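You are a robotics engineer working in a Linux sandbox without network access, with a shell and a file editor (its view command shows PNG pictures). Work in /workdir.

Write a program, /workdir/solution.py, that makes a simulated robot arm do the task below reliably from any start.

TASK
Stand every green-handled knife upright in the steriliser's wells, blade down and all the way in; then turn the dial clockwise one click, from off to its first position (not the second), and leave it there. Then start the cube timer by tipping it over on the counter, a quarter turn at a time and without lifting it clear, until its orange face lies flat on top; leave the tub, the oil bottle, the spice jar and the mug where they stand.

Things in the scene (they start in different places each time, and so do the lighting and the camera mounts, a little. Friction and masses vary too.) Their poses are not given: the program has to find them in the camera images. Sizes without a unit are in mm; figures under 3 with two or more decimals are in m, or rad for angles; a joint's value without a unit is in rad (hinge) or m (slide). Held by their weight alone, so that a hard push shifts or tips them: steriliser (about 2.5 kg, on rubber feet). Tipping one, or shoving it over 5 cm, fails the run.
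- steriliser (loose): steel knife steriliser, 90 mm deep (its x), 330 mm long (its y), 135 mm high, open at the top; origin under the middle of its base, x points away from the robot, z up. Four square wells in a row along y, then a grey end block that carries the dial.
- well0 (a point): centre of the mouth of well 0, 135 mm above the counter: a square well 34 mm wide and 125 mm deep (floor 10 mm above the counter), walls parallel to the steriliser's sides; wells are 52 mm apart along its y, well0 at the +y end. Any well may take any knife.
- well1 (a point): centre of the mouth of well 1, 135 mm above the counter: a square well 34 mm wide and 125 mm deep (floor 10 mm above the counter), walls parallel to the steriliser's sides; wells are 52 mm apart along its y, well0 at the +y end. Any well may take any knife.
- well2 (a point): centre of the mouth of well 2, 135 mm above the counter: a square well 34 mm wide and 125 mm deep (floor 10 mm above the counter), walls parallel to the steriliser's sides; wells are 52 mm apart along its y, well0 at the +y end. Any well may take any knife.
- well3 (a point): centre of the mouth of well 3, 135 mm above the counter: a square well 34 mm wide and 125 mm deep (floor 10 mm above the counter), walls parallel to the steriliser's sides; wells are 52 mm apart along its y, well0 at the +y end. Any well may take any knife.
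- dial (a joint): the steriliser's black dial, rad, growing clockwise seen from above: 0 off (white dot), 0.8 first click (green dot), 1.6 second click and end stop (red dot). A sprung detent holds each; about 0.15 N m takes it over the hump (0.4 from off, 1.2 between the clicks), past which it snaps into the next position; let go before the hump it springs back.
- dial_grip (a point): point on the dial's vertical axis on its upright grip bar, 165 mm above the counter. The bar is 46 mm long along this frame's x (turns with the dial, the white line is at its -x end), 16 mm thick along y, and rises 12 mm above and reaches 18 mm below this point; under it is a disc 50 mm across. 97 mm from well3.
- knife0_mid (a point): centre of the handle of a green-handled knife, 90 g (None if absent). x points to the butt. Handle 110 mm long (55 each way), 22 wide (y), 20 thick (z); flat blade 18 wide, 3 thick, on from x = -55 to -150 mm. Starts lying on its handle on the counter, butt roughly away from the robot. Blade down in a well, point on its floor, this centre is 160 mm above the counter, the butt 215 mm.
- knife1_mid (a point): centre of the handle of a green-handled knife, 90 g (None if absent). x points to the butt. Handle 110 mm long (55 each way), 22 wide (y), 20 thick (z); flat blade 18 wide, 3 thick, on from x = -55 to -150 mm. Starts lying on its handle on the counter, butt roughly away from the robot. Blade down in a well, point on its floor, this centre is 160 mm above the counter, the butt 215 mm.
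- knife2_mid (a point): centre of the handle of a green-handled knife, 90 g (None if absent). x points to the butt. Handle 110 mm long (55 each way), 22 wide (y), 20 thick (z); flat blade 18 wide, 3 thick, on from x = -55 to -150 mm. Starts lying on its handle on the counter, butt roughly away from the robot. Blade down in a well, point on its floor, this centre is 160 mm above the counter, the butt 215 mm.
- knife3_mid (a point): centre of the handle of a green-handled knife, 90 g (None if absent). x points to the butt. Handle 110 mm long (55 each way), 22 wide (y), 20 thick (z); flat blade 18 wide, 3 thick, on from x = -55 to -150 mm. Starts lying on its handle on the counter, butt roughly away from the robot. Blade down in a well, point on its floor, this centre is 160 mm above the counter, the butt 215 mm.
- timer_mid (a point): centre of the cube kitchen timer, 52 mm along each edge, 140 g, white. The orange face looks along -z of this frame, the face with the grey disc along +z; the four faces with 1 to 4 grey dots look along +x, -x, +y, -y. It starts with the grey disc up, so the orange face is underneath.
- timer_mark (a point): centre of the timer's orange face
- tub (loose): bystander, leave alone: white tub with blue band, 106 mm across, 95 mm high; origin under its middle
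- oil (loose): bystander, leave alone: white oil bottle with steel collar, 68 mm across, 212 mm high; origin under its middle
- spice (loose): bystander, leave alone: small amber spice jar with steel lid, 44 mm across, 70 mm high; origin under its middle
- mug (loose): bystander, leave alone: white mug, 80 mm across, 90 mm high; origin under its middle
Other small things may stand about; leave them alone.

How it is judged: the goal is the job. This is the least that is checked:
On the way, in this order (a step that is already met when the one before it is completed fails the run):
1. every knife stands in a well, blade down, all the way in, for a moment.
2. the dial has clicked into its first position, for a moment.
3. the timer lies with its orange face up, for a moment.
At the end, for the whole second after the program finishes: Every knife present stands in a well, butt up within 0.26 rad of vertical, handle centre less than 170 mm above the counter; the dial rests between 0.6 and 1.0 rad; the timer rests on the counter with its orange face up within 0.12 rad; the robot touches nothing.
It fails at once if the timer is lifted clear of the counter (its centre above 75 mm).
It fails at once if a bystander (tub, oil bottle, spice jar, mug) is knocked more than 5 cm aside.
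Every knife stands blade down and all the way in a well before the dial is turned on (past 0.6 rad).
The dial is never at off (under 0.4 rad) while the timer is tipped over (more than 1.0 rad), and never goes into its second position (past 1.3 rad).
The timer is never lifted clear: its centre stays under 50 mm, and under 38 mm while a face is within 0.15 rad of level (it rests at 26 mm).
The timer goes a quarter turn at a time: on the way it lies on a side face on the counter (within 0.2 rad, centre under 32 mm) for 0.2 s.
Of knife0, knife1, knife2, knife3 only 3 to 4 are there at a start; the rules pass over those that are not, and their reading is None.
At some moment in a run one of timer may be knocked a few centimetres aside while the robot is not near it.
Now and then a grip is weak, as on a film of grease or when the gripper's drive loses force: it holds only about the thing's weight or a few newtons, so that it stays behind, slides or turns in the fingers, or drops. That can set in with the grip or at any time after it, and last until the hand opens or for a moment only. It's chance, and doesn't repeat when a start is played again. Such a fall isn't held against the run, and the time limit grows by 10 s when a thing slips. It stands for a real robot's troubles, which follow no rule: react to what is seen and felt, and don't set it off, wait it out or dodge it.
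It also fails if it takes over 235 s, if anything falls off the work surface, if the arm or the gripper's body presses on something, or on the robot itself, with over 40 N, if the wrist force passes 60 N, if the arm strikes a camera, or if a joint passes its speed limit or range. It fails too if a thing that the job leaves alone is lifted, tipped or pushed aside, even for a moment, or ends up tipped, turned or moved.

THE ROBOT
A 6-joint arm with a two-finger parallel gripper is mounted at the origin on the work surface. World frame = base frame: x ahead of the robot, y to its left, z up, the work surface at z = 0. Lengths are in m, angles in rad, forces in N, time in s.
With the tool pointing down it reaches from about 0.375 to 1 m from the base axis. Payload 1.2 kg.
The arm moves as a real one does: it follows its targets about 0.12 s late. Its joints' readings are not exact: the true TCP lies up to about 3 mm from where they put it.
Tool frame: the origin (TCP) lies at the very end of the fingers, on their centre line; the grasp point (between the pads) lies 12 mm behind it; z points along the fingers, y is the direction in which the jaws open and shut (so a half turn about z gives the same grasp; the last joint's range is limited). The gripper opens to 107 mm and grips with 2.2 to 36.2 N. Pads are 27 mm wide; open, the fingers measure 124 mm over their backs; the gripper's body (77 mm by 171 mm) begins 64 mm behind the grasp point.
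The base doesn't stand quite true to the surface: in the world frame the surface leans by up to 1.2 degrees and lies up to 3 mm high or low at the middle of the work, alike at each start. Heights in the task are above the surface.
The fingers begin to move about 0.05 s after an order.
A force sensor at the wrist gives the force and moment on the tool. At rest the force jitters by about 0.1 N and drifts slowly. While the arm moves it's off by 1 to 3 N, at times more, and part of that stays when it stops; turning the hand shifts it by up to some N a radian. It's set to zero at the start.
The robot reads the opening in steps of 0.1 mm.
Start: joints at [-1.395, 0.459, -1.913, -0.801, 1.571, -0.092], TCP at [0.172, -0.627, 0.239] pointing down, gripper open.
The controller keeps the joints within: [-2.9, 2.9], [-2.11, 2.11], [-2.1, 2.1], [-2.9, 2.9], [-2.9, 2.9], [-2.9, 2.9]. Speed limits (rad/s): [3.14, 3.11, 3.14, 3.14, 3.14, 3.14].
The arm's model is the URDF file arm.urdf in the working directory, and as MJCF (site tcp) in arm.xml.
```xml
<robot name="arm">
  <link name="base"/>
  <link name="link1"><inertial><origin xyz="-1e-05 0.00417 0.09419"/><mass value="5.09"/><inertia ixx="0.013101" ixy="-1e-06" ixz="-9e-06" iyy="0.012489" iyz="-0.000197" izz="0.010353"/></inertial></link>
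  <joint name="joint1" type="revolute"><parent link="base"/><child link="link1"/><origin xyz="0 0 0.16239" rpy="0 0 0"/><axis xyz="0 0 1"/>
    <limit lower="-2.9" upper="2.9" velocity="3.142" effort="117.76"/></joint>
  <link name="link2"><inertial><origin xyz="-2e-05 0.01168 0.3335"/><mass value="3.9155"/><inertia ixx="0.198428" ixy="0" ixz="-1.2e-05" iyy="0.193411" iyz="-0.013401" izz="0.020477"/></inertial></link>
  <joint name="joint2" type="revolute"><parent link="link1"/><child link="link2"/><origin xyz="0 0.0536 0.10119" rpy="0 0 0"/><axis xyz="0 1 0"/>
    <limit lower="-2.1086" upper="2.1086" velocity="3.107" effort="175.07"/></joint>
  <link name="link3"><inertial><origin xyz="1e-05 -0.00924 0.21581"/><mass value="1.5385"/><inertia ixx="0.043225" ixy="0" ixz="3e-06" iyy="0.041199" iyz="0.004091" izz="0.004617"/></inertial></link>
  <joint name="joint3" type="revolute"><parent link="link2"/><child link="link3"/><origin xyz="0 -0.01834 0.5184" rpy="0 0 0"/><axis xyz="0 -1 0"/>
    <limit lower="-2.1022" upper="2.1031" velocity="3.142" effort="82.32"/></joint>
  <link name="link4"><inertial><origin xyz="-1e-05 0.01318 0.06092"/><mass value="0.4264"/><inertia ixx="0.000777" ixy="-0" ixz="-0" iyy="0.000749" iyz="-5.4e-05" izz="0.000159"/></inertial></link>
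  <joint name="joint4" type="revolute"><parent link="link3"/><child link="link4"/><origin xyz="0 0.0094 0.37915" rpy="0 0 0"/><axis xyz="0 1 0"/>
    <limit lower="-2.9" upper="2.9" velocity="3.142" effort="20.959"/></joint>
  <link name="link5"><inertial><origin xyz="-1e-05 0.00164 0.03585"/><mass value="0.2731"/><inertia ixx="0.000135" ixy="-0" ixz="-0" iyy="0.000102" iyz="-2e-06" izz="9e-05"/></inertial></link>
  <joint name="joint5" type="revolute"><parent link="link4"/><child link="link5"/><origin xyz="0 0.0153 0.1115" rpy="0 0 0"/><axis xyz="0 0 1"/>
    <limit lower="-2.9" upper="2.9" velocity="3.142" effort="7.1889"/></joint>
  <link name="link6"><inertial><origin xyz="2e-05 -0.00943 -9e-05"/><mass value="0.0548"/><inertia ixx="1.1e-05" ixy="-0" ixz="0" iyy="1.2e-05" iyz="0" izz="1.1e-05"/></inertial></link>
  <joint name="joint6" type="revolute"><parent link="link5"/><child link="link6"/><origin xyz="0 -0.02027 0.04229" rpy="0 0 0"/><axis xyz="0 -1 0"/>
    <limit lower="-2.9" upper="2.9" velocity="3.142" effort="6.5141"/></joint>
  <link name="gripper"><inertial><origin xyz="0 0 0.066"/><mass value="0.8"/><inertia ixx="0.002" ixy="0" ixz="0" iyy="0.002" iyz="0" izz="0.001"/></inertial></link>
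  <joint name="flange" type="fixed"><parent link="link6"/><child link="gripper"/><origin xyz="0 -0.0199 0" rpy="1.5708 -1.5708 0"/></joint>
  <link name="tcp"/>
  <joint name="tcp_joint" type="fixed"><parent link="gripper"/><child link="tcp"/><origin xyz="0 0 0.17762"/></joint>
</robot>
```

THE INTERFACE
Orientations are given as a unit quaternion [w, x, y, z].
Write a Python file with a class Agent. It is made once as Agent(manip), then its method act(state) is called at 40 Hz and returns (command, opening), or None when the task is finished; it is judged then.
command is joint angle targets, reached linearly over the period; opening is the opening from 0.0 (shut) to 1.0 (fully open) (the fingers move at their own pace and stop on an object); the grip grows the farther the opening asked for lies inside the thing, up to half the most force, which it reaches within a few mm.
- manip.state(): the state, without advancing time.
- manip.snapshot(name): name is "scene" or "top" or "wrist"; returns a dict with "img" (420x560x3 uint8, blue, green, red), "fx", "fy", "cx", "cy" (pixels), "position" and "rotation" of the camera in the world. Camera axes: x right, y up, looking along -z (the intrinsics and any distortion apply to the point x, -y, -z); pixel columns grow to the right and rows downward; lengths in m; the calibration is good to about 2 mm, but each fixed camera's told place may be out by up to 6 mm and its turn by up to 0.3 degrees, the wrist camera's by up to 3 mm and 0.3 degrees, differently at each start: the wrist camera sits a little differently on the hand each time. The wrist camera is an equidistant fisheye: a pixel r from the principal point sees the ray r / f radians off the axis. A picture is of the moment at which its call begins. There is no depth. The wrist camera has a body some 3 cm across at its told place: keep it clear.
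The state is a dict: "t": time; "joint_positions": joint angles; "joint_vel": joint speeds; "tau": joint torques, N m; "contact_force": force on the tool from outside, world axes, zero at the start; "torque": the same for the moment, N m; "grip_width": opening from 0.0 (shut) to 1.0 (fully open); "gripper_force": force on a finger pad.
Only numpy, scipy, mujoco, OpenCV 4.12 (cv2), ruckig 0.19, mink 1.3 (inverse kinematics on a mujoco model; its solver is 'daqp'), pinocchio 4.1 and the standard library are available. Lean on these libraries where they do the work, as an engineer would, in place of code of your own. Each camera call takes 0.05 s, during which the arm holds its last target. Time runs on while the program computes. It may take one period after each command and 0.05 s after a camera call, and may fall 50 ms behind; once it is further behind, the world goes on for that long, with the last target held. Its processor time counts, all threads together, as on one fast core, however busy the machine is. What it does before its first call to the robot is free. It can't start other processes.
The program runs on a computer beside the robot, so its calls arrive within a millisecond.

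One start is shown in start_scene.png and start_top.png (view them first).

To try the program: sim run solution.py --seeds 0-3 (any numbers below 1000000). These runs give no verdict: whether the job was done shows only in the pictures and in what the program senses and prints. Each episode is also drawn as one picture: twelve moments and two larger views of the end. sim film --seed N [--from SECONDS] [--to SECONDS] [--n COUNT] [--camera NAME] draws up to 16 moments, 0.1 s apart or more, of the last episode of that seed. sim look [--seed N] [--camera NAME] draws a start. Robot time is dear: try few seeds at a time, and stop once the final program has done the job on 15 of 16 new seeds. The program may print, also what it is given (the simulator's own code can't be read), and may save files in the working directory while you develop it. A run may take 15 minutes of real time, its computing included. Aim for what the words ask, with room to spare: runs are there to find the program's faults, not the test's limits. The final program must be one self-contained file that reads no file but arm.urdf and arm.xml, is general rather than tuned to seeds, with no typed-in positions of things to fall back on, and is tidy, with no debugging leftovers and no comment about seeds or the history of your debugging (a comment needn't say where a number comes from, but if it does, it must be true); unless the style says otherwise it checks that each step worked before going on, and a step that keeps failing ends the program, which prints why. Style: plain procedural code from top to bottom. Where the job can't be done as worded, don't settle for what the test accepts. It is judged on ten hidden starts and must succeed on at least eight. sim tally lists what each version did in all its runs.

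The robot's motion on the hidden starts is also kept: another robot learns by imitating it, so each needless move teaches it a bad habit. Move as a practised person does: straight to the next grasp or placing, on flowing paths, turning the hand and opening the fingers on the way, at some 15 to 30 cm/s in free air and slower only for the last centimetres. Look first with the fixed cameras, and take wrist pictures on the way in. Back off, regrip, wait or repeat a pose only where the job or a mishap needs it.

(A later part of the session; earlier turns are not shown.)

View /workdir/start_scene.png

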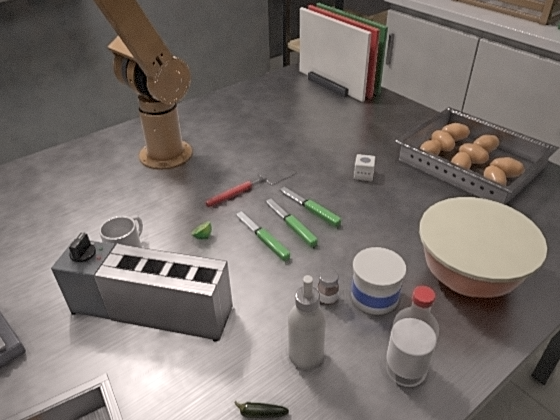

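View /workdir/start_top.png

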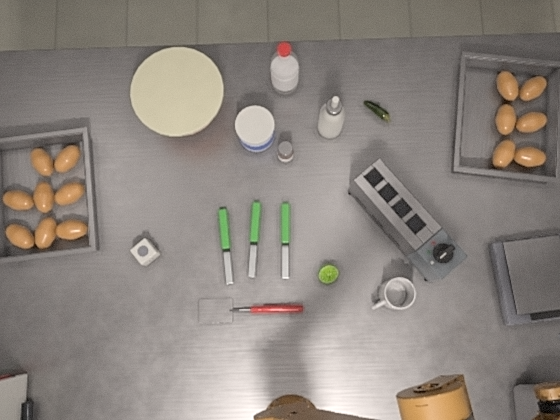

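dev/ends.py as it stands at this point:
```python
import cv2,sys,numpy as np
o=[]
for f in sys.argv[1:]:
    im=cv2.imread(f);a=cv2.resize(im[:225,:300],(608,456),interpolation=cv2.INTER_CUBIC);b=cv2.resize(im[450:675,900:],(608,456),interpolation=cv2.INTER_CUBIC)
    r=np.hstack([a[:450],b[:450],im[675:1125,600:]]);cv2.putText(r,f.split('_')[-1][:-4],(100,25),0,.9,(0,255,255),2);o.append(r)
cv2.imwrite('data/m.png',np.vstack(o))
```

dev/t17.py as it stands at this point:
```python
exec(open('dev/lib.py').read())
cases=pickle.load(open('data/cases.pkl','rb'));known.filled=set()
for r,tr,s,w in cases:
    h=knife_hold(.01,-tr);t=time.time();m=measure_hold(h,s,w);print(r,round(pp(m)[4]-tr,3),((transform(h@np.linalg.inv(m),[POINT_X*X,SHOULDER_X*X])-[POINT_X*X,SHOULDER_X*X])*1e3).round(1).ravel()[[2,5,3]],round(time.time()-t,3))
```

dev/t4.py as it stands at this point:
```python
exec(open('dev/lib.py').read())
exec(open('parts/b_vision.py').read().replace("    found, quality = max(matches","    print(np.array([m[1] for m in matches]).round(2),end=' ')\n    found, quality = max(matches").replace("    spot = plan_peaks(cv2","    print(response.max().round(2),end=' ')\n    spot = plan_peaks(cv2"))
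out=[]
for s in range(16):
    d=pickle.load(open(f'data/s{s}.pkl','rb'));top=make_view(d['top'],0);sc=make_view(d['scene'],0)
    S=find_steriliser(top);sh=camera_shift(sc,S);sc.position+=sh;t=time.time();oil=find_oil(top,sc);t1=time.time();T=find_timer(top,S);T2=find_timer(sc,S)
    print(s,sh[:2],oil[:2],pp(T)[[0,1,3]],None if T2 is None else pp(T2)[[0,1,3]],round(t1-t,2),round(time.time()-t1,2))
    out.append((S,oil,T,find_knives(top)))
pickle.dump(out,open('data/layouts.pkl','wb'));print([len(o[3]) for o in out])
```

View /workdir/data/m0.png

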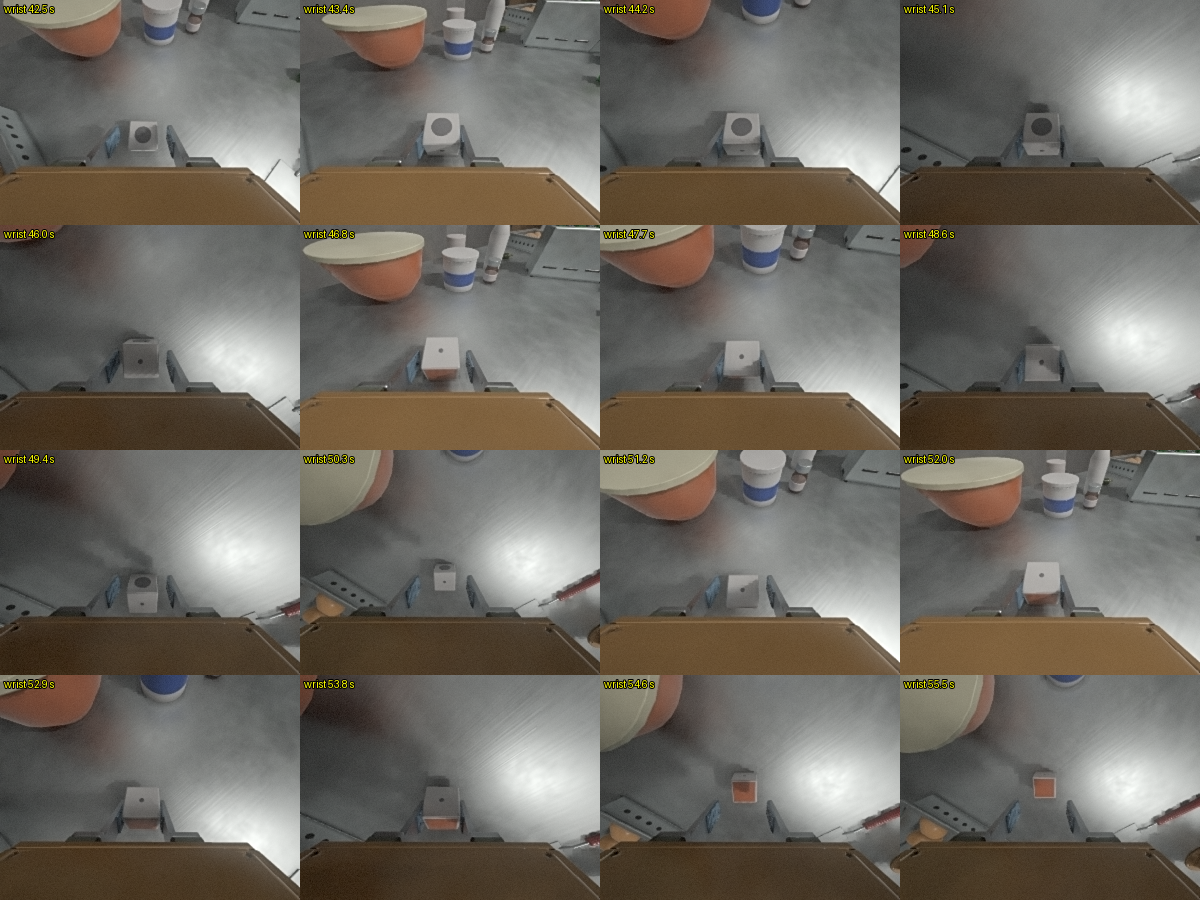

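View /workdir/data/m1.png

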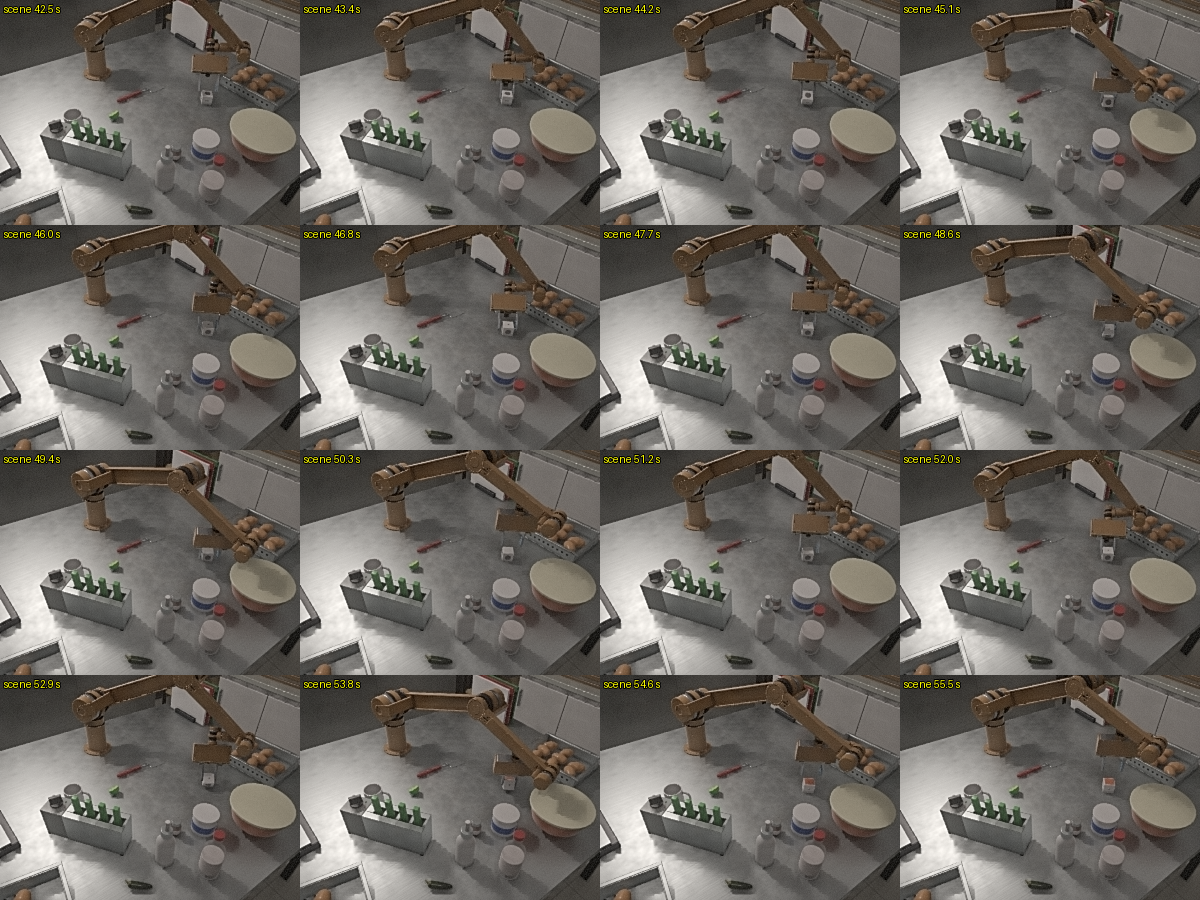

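```bash
cd /workdir && cat > dev/t31.py <<'E'
exec(open('dev/lib.py').read())
rng=np.random.default_rng(0);G=[]
for s in range(0,16,2):
    d=pickle.load(open(f'data/s{s}.pkl','rb'));connect(SimpleNamespace(snapshot=d.get,state=lambda:d['st']),d['st']);survey()
    Ls=[]
    for v in(look('top'),look('scene')):
        b,g,r=cv2.split(v.colour+1);m=cv2.morphologyEx(np.uint8((g/b>1.1)&(abs(r/g-1.03)<.07)&(g>80)),cv2.MORPH_OPEN,np.ones((9,9)))
        p=project(v,np.array([[.9,.3,.12]]))[0];c=[c for c in cv2.findContours(m,0,1)[0] if cv2.pointPolygonTest(c,tuple(p),0)>0]
        if c:Ls.append((v,sight_lines(v,c[0][:,0])))
    if len(Ls)<2:continue
    x=least_squares(lambda x:np.concatenate([np.linalg.norm(onto_plane(v,l,x[2]*Z)-x[:3],axis=1)-x[3] for v,l in Ls]),(.9,.3,.12,.12),loss='soft_l1',f_scale=.003).x
    bowl=[obstacle(plan_disc(x,x[3]),x[2])];o=[]
    for _ in range(12):
        t=level_pose(known.timer[:3,3]+.05*circle(1,36)[rng.integers(36)],rng.uniform(0,1.57));c,sp=plan_tipping(t);g=[]
        for k in range(3):
            _,(l,a)=plan_tip(c,sp);AMPLE_ROOM=.2;g.append(room([tipping_pose(c,sp,l,p*a) for p in np.linspace(0,1,7)],bowl));AMPLE_ROOM=.022;c=tipped(c)
        o.append(g)
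    print(s,x,np.min(o,0))
E
python dev/t31.py; sim run solution.py --seeds 408-411 | tee data/last.txt; python dev/ends.py $(grep -o '/workdir/pics.*png' data/last.txt)
```

View /workdir/data/m.png

```text
0 [0.9143 0.2883 0.1207 0.1228] [0.0208 0.028  0.028 ]
4 [4679.774  4656.3192    1.479  6601.4179] [-1.4662 -1.455  -1.4578]
6 [-17236.7635   -254.2597      0.2874  17239.5713] [-0.2666 -0.2594 -0.2594]
8 [0.9119 0.2711 0.1182 0.1268] [0.028 0.024 0.028]
10 [0.8865 0.2932 0.1227 0.1243] [0.0136 0.028  0.0174]
14 [0.9194 0.3039 0.1191 0.1248] [0.0326 0.028  0.0212]
seed 408: ran (45.11 s, 0.48 s of it while the program computed)
  peaks (forces smoothed over 0.04 s; joint_speed as a share of its limit): {'wrist_N': 7.24, 'joint_speed': 0.6}
  printed:
    done: 3 knives in the wells, dial at its first click, timer orange face up
seed 409: ran (44.58 s, 0.53 s of it while the program computed)
  peaks (forces smoothed over 0.04 s; joint_speed as a share of its limit): {'wrist_N': 13.43, 'joint_speed': 0.63}
  printed:
    done: 3 knives in the wells, dial at its first click, timer orange face up
seed 410: ran (45.81 s, 0.58 s of it while the program computed)
  peaks (forces smoothed over 0.04 s; joint_speed as a share of its limit): {'wrist_N': 8.56, 'joint_speed': 0.61}
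  printed:
    the knife slipped out of the hand; looking again
    done: 3 knives in the wells, dial at its first click, timer orange face up
seed 411: ran (51.19 s, 0.49 s of it while the program computed)
  peaks (forces smoothed over 0.04 s; joint_speed as a share of its limit): {'wrist_N': 6.86, 'joint_speed': 0.6}
  printed:
    done: 4 knives in the wells, dial at its first click, timer orange face up
seed 408 drawn, picture: /workdir/pics/film_80_408.png
seed 409 drawn, picture: /workdir/pics/film_80_409.png
seed 410 drawn, picture: /workdir/pics/film_80_410.png
seed 411 drawn, picture: /workdir/pics/film_80_411.png
4 run
```

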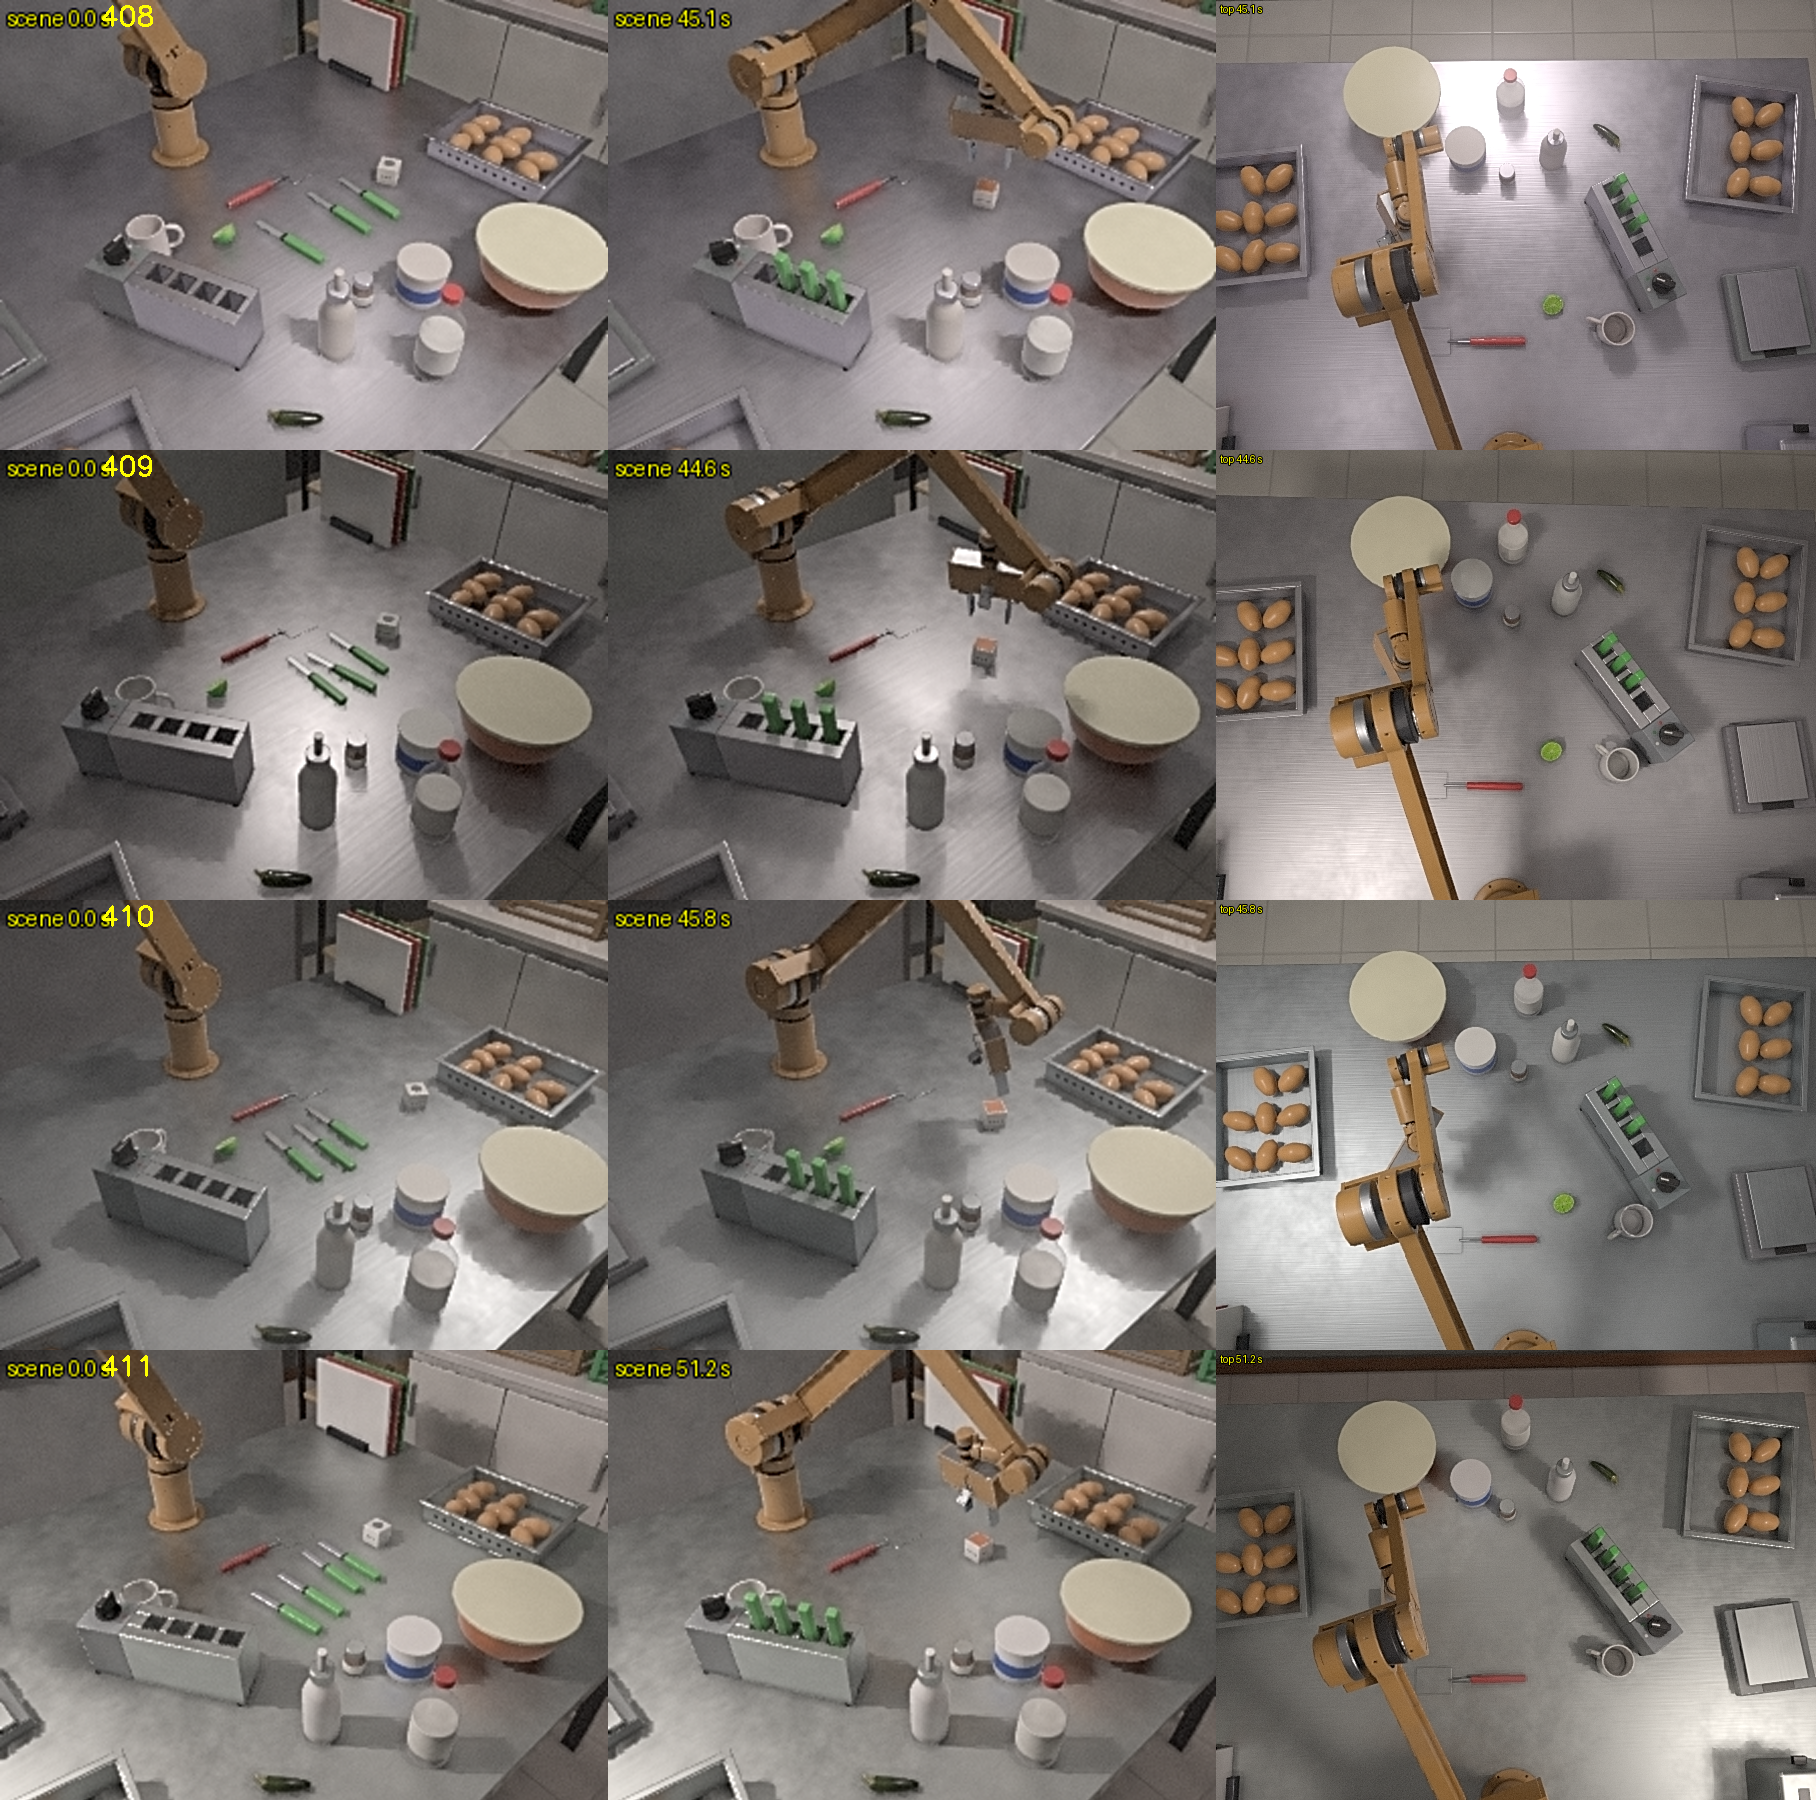

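```bash
cd /workdir && sim run solution.py --seeds 412-415 | tee data/last.txt; python dev/ends.py $(grep -o '/workdir/pics.*png' data/last.txt); md5sum solution.py; sim tally | tail -40
```

View /workdir/data/m.png

```text
seed 412: ran (40.25 s, 0.33 s of it while the program computed)
  peaks (forces smoothed over 0.04 s; joint_speed as a share of its limit): {'wrist_N': 2.15, 'joint_speed': 0.64}
  printed:
    not every knife shows in a well; looking again
    stopped: a knife that fell cannot be found
seed 413: ran (43.43 s, 0.5 s of it while the program computed)
  peaks (forces smoothed over 0.04 s; joint_speed as a share of its limit): {'wrist_N': 6.31, 'joint_speed': 0.6}
  printed:
    done: 3 knives in the wells, dial at its first click, timer orange face up
seed 414: ran (44.77 s, 0.37 s of it while the program computed)
  peaks (forces smoothed over 0.04 s; joint_speed as a share of its limit): {'wrist_N': 7.0, 'joint_speed': 0.61}
  printed:
    done: 3 knives in the wells, dial at its first click, timer orange face up
seed 415: ran (47.63 s, 0.36 s of it while the program computed)
  peaks (forces smoothed over 0.04 s; joint_speed as a share of its limit): {'wrist_N': 6.56, 'joint_speed': 0.6}
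  printed:
    the knife slipped out of the hand; looking again
    done: 3 knives in the wells, dial at its first click, timer orange face up
seed 412 drawn, picture: /workdir/pics/film_84_412.png
seed 413 drawn, picture: /workdir/pics/film_84_413.png
seed 414 drawn, picture: /workdir/pics/film_84_414.png
seed 415 drawn, picture: /workdir/pics/film_84_415.png
4 run
0551a4a44288b90ee5692bbb123e4ef5  solution.py
versions 1-9: 35 runs
version 10, dev/traced.py: 3 runs, on seeds 7-9; peak wrist force 41 N, highest fall 116 mm, largest shift of a thing to be left alone 22 mm
version 11, dev/traced.py: 3 runs, on seeds 7-9; peak wrist force 2 N, highest fall 110 mm, largest shift of a thing to be left alone 1 mm
version 12, dev/traced.py: 3 runs, on seeds 7-9; peak wrist force 14 N, highest fall 97 mm, largest shift of a thing to be left alone 1 mm
version 13, dev/traced.py: 1 runs, on seeds 9; peak wrist force 10 N, highest fall 1 mm, largest shift of a thing to be left alone 17 mm
version 14, dev/traced.py: 4 runs, on seeds 9-12; peak wrist force 28 N, highest fall 1 mm, largest shift of a thing to be left alone 0 mm
version 15, dev/traced.py: 4 runs, on seeds 10,13-15; peak wrist force 7 N, highest fall 2 mm, largest shift of a thing to be left alone 0 mm
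version 16, solution.py: 4 runs, on seeds 100-103; peak wrist force 12 N, highest fall 2 mm, largest shift of a thing to be left alone 0 mm
version 17, solution.py: 4 runs, on seeds 200-203; peak wrist force 7 N, highest fall 2 mm, largest shift of a thing to be left alone 0 mm
version 18, dev/traced.py: 1 runs, on seeds 202; peak wrist force 6 N, highest fall 0 mm, largest shift of a thing to be left alone 0 mm
version 19, solution.py: 4 runs, on seeds 300-303; peak wrist force 7 N, highest fall 1 mm, largest shift of a thing to be left alone 0 mm
version 20, dev/traced.py: 1 runs, on seeds 301; peak wrist force 2 N, highest fall 0 mm, largest shift of a thing to be left alone 0 mm
version 21, solution.py as it stands: 17 runs, on seeds 301,400-415; peak wrist force 17 N, highest fall 2 mm, largest shift of a thing to be left alone 4 mm
```

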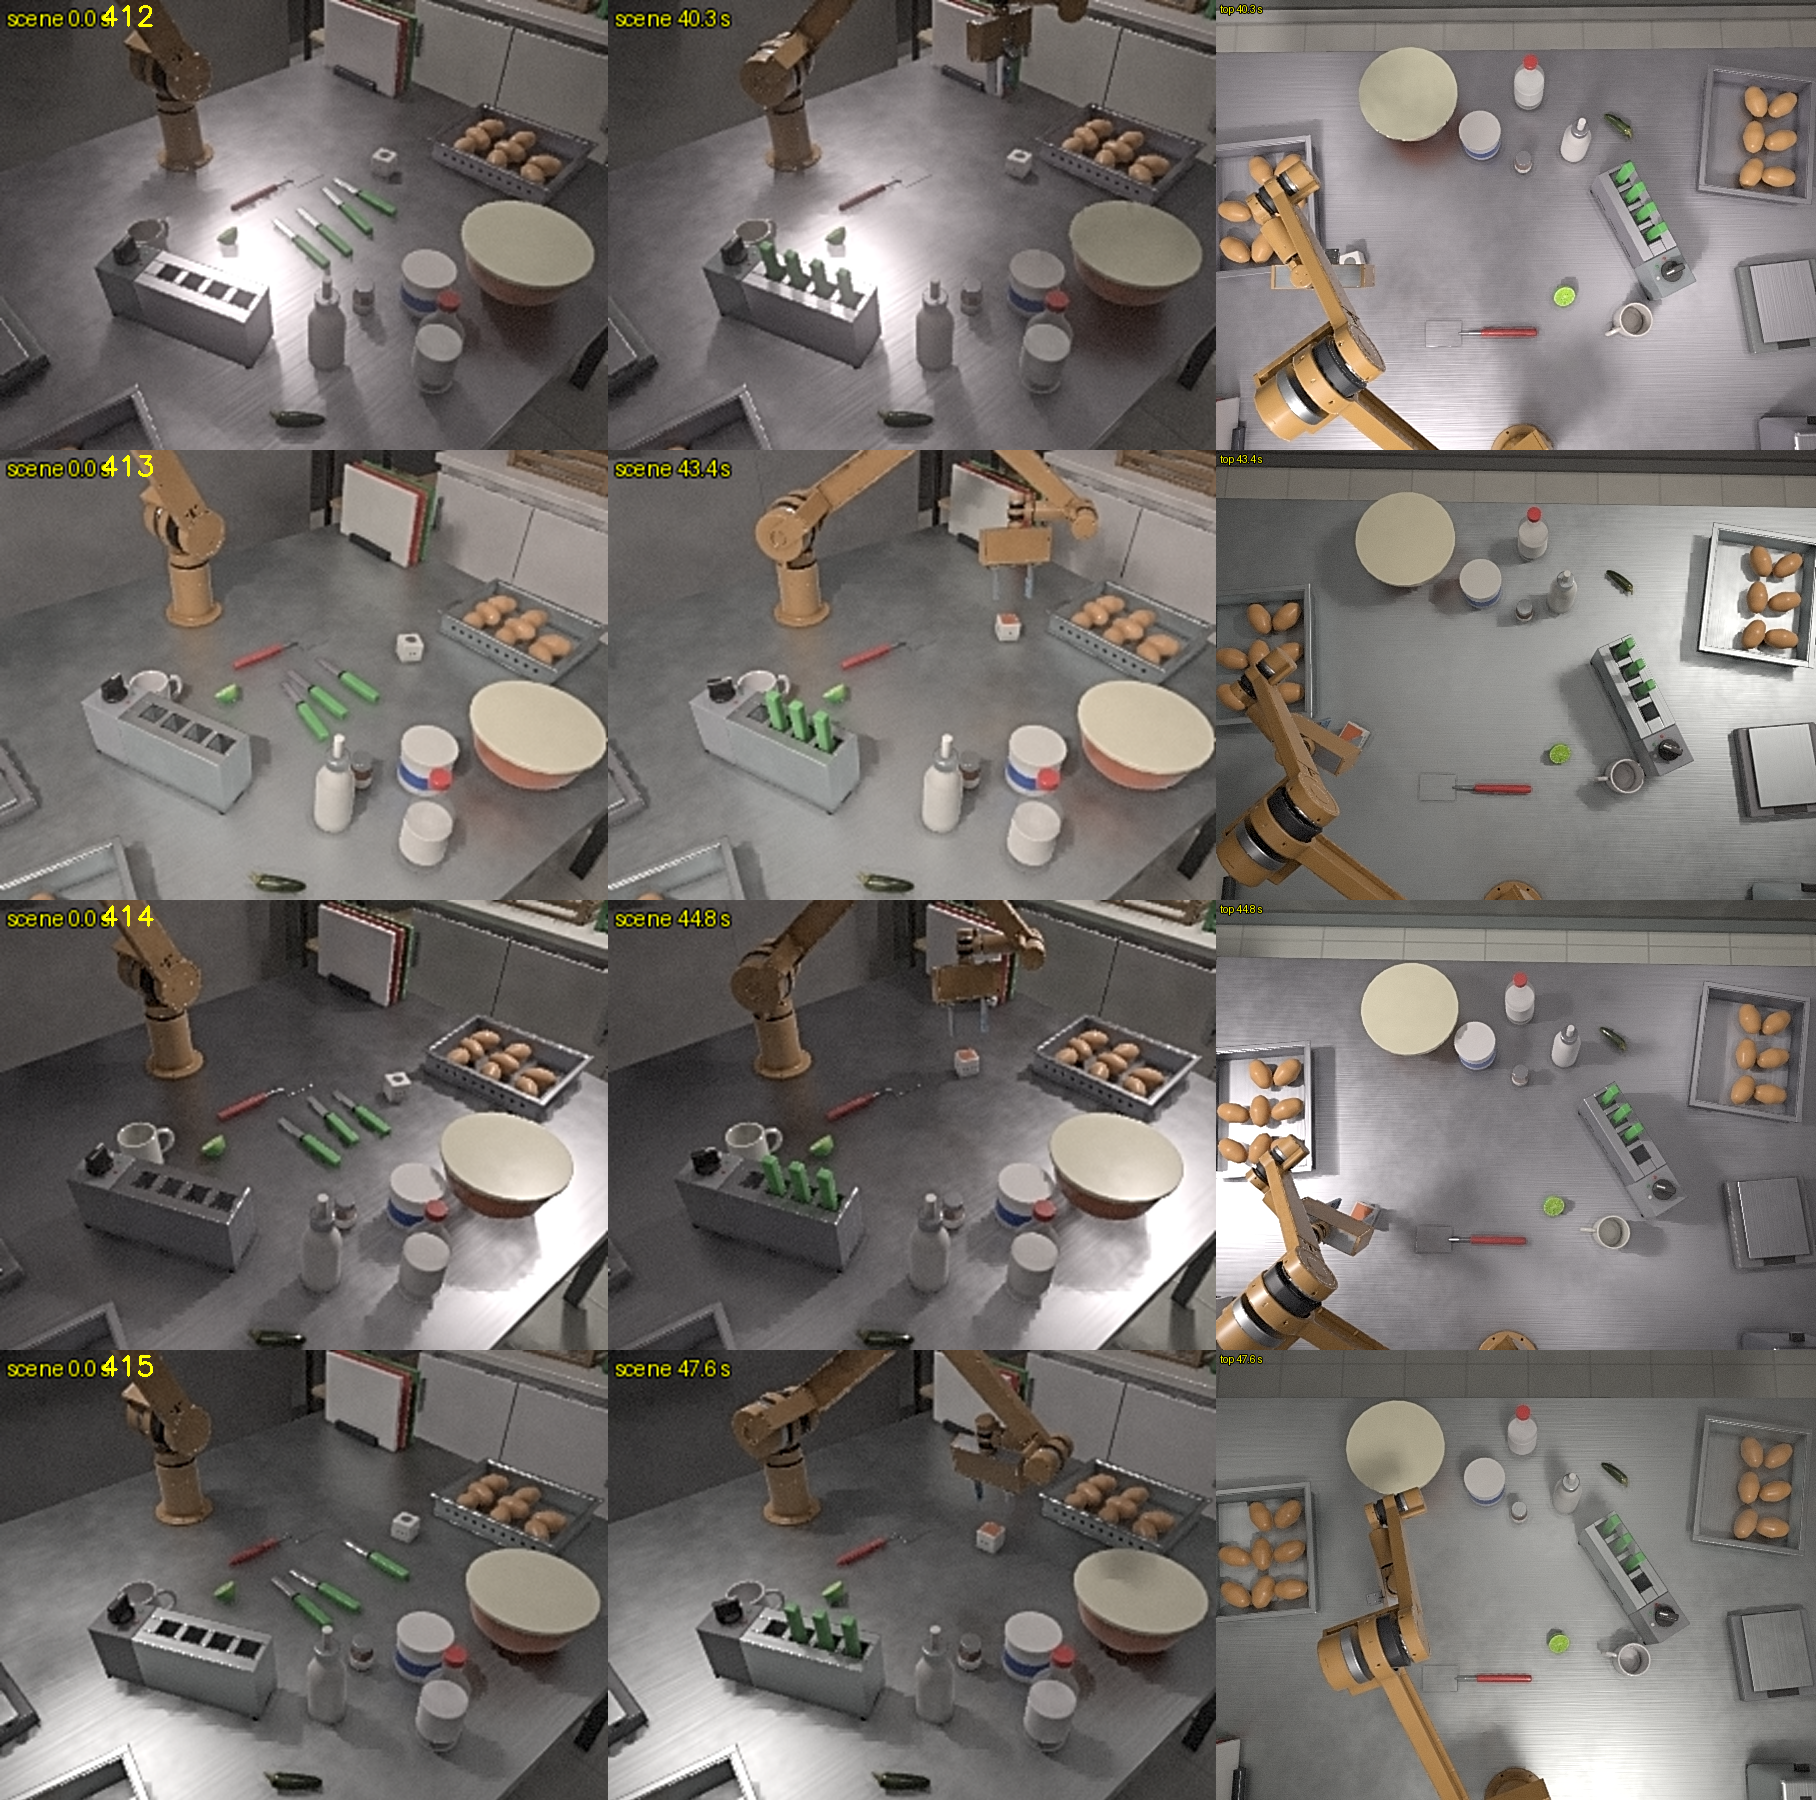

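```bash
cd /workdir && sim tally --help 2>&1 | head; for s in 301:56.5 400:44.5 401:48.2 402:44.3 403:43.7 404:49.1 405:56.2 406:52.9 407:52.2 408:45.1 409:44.5 410:45.8 411:51.1 412:40.2 413:43.4 414:44.7 415:47.6; do for c in scene top; do f=$(sim film --seed ${s%:*} --from 0 --to ${s#*:} --n 2 --camera $c | grep -o '/workdir.*png'); cp $f data/se_${c}_${s%:*}.png; done; done; python - <<'E'
import cv2,glob,numpy as np
o=[]
for f in sorted(glob.glob('data/se_scene_*.png')):
    im=cv2.imread(f);w=im.shape[1]//2;a,b=[cv2.GaussianBlur(x.astype('f4'),(0,0),.8) for x in(im[:,:w],im[:,w:])]
    d=np.uint8(np.clip(128+3*(b-a),0,255));d=cv2.resize(d,(440,330),interpolation=cv2.INTER_AREA);cv2.putText(d,f[-7:-4],(5,320),0,.8,(0,255,255),2);o.append(d)
print(im.shape);o+=[o[0]*0]*3;cv2.imwrite('data/m.png',np.vstack([np.hstack(o[i:i+4]) for i in range(0,20,4)]))
E
```

View /workdir/data/m.png

```text
usage: sim tally [-h] [program]

positional arguments:
  program

options:
  -h, --help  show this help message and exit
(450, 1200, 3)
```

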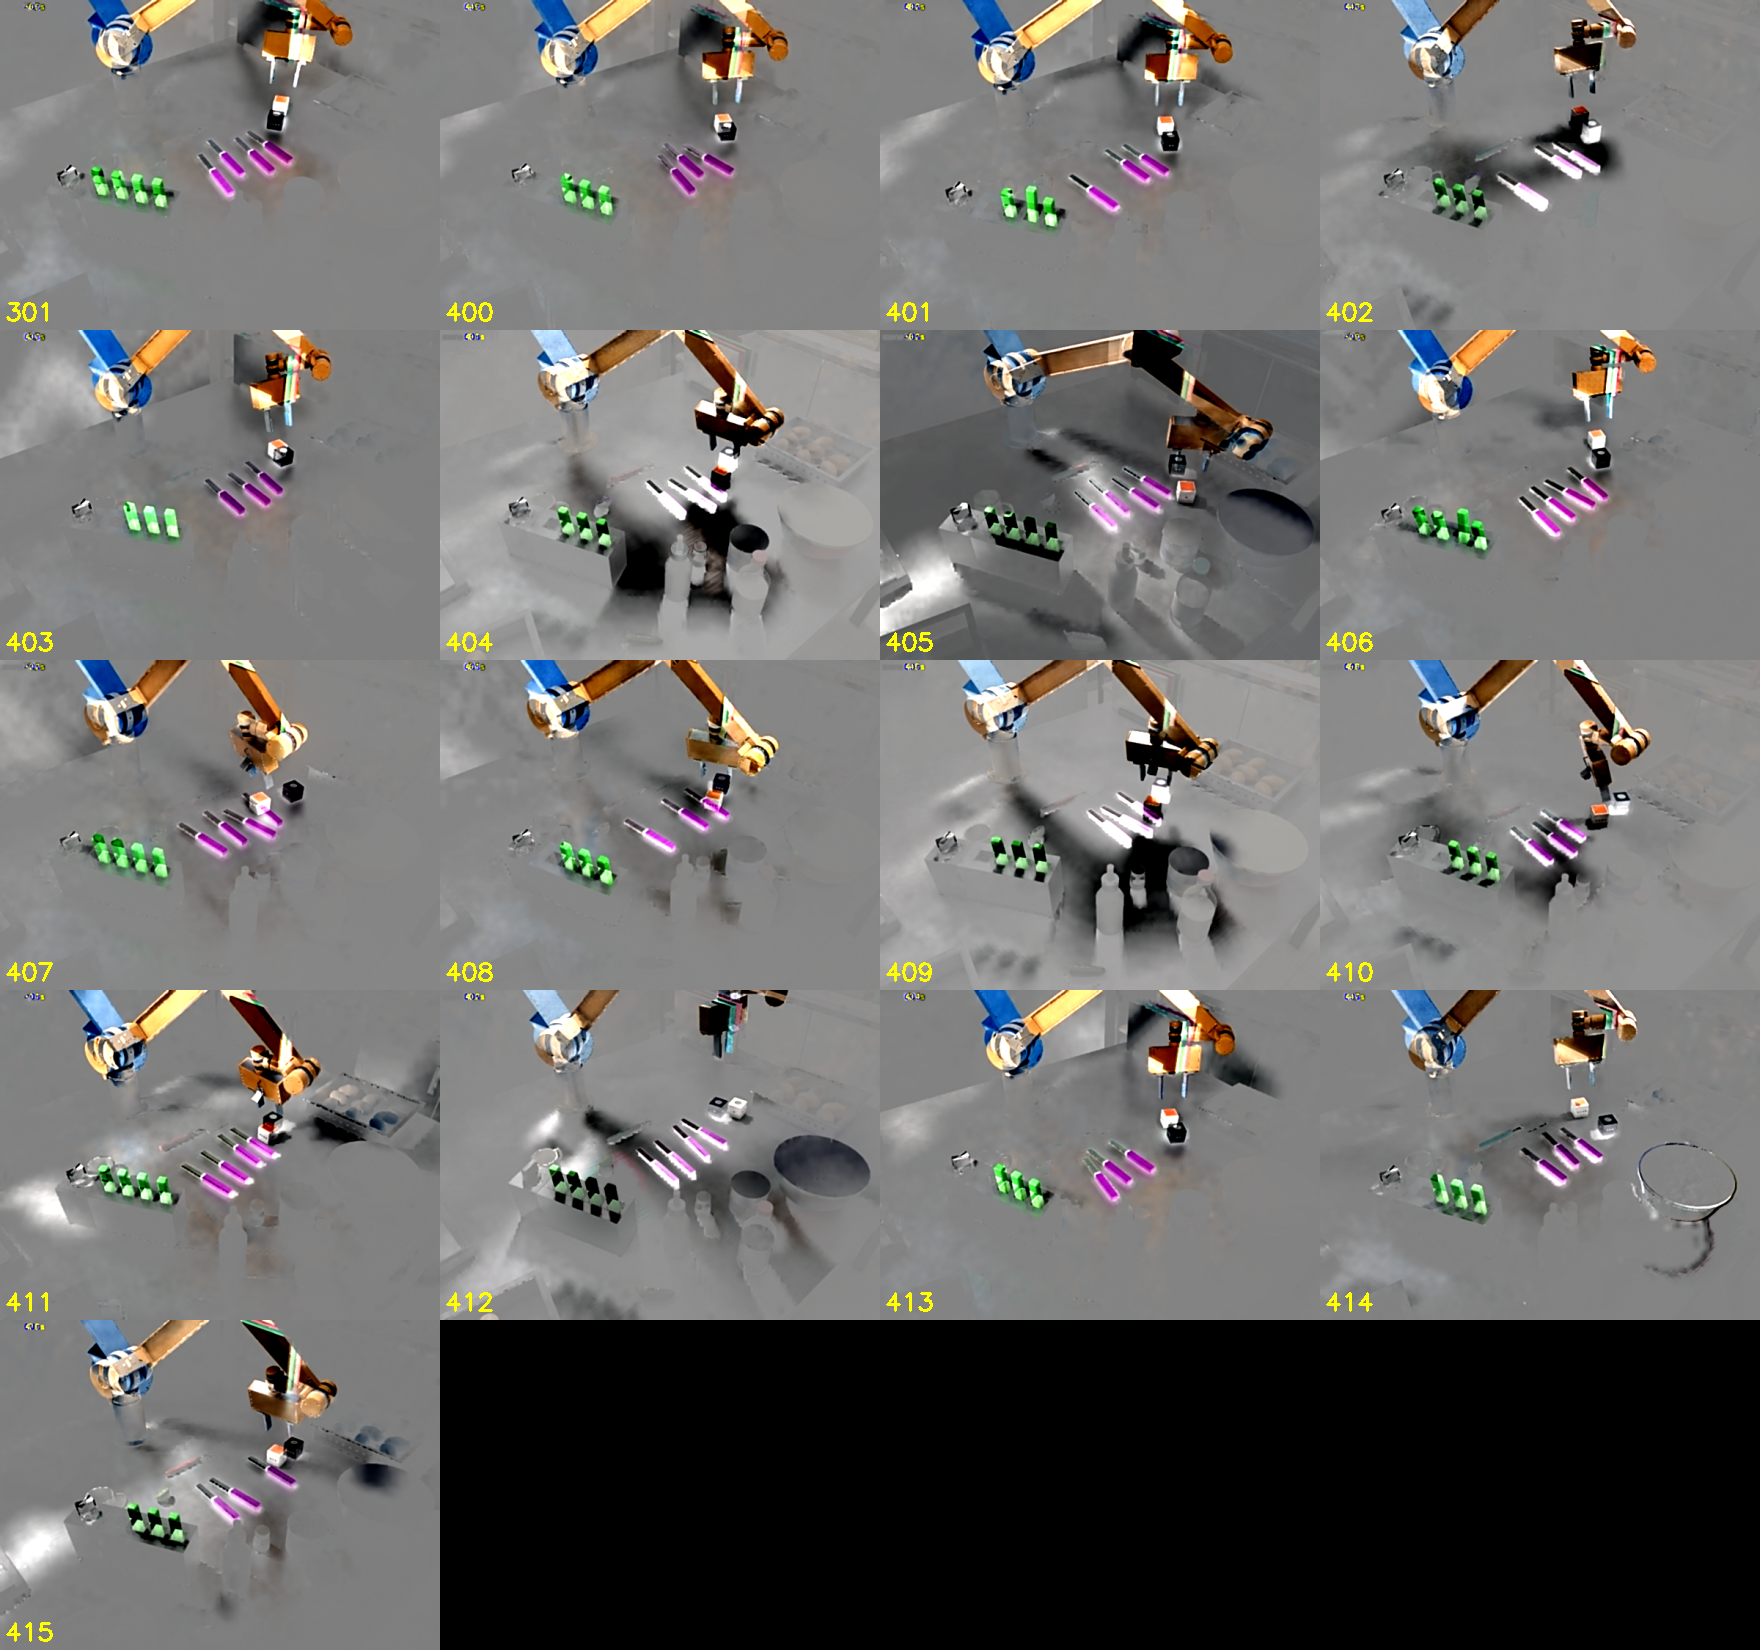

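```bash
cd /workdir && f=$(sim film --seed 414 --from 20.0 --to 22 --n 9 --camera scene | grep -o '/workdir.*png'); cp $f data/m0.png;  f=$(sim film --seed 414 --from 0 --to 27 --n 2 --camera scene | grep -o '/workdir.*png'); g=$(sim film --seed 414 --from 20.6 --to 21.1 --n 2 --camera top | grep -o '/workdir.*png'); python - $f $g <<'E'
import cv2,sys,numpy as np
im=cv2.imread(sys.argv[1]).astype('f4');d=np.uint8(np.clip(128+3*(im[:,600:]-im[:,:600]),0,255))
cv2.imwrite('data/m.png',np.vstack([cv2.imread('data/m0.png'),np.hstack([im[:,:600].astype('u1'),d]),cv2.imread(sys.argv[2])]))
E
grep -n geom arm.xml | head -20
```

View /workdir/data/m.png

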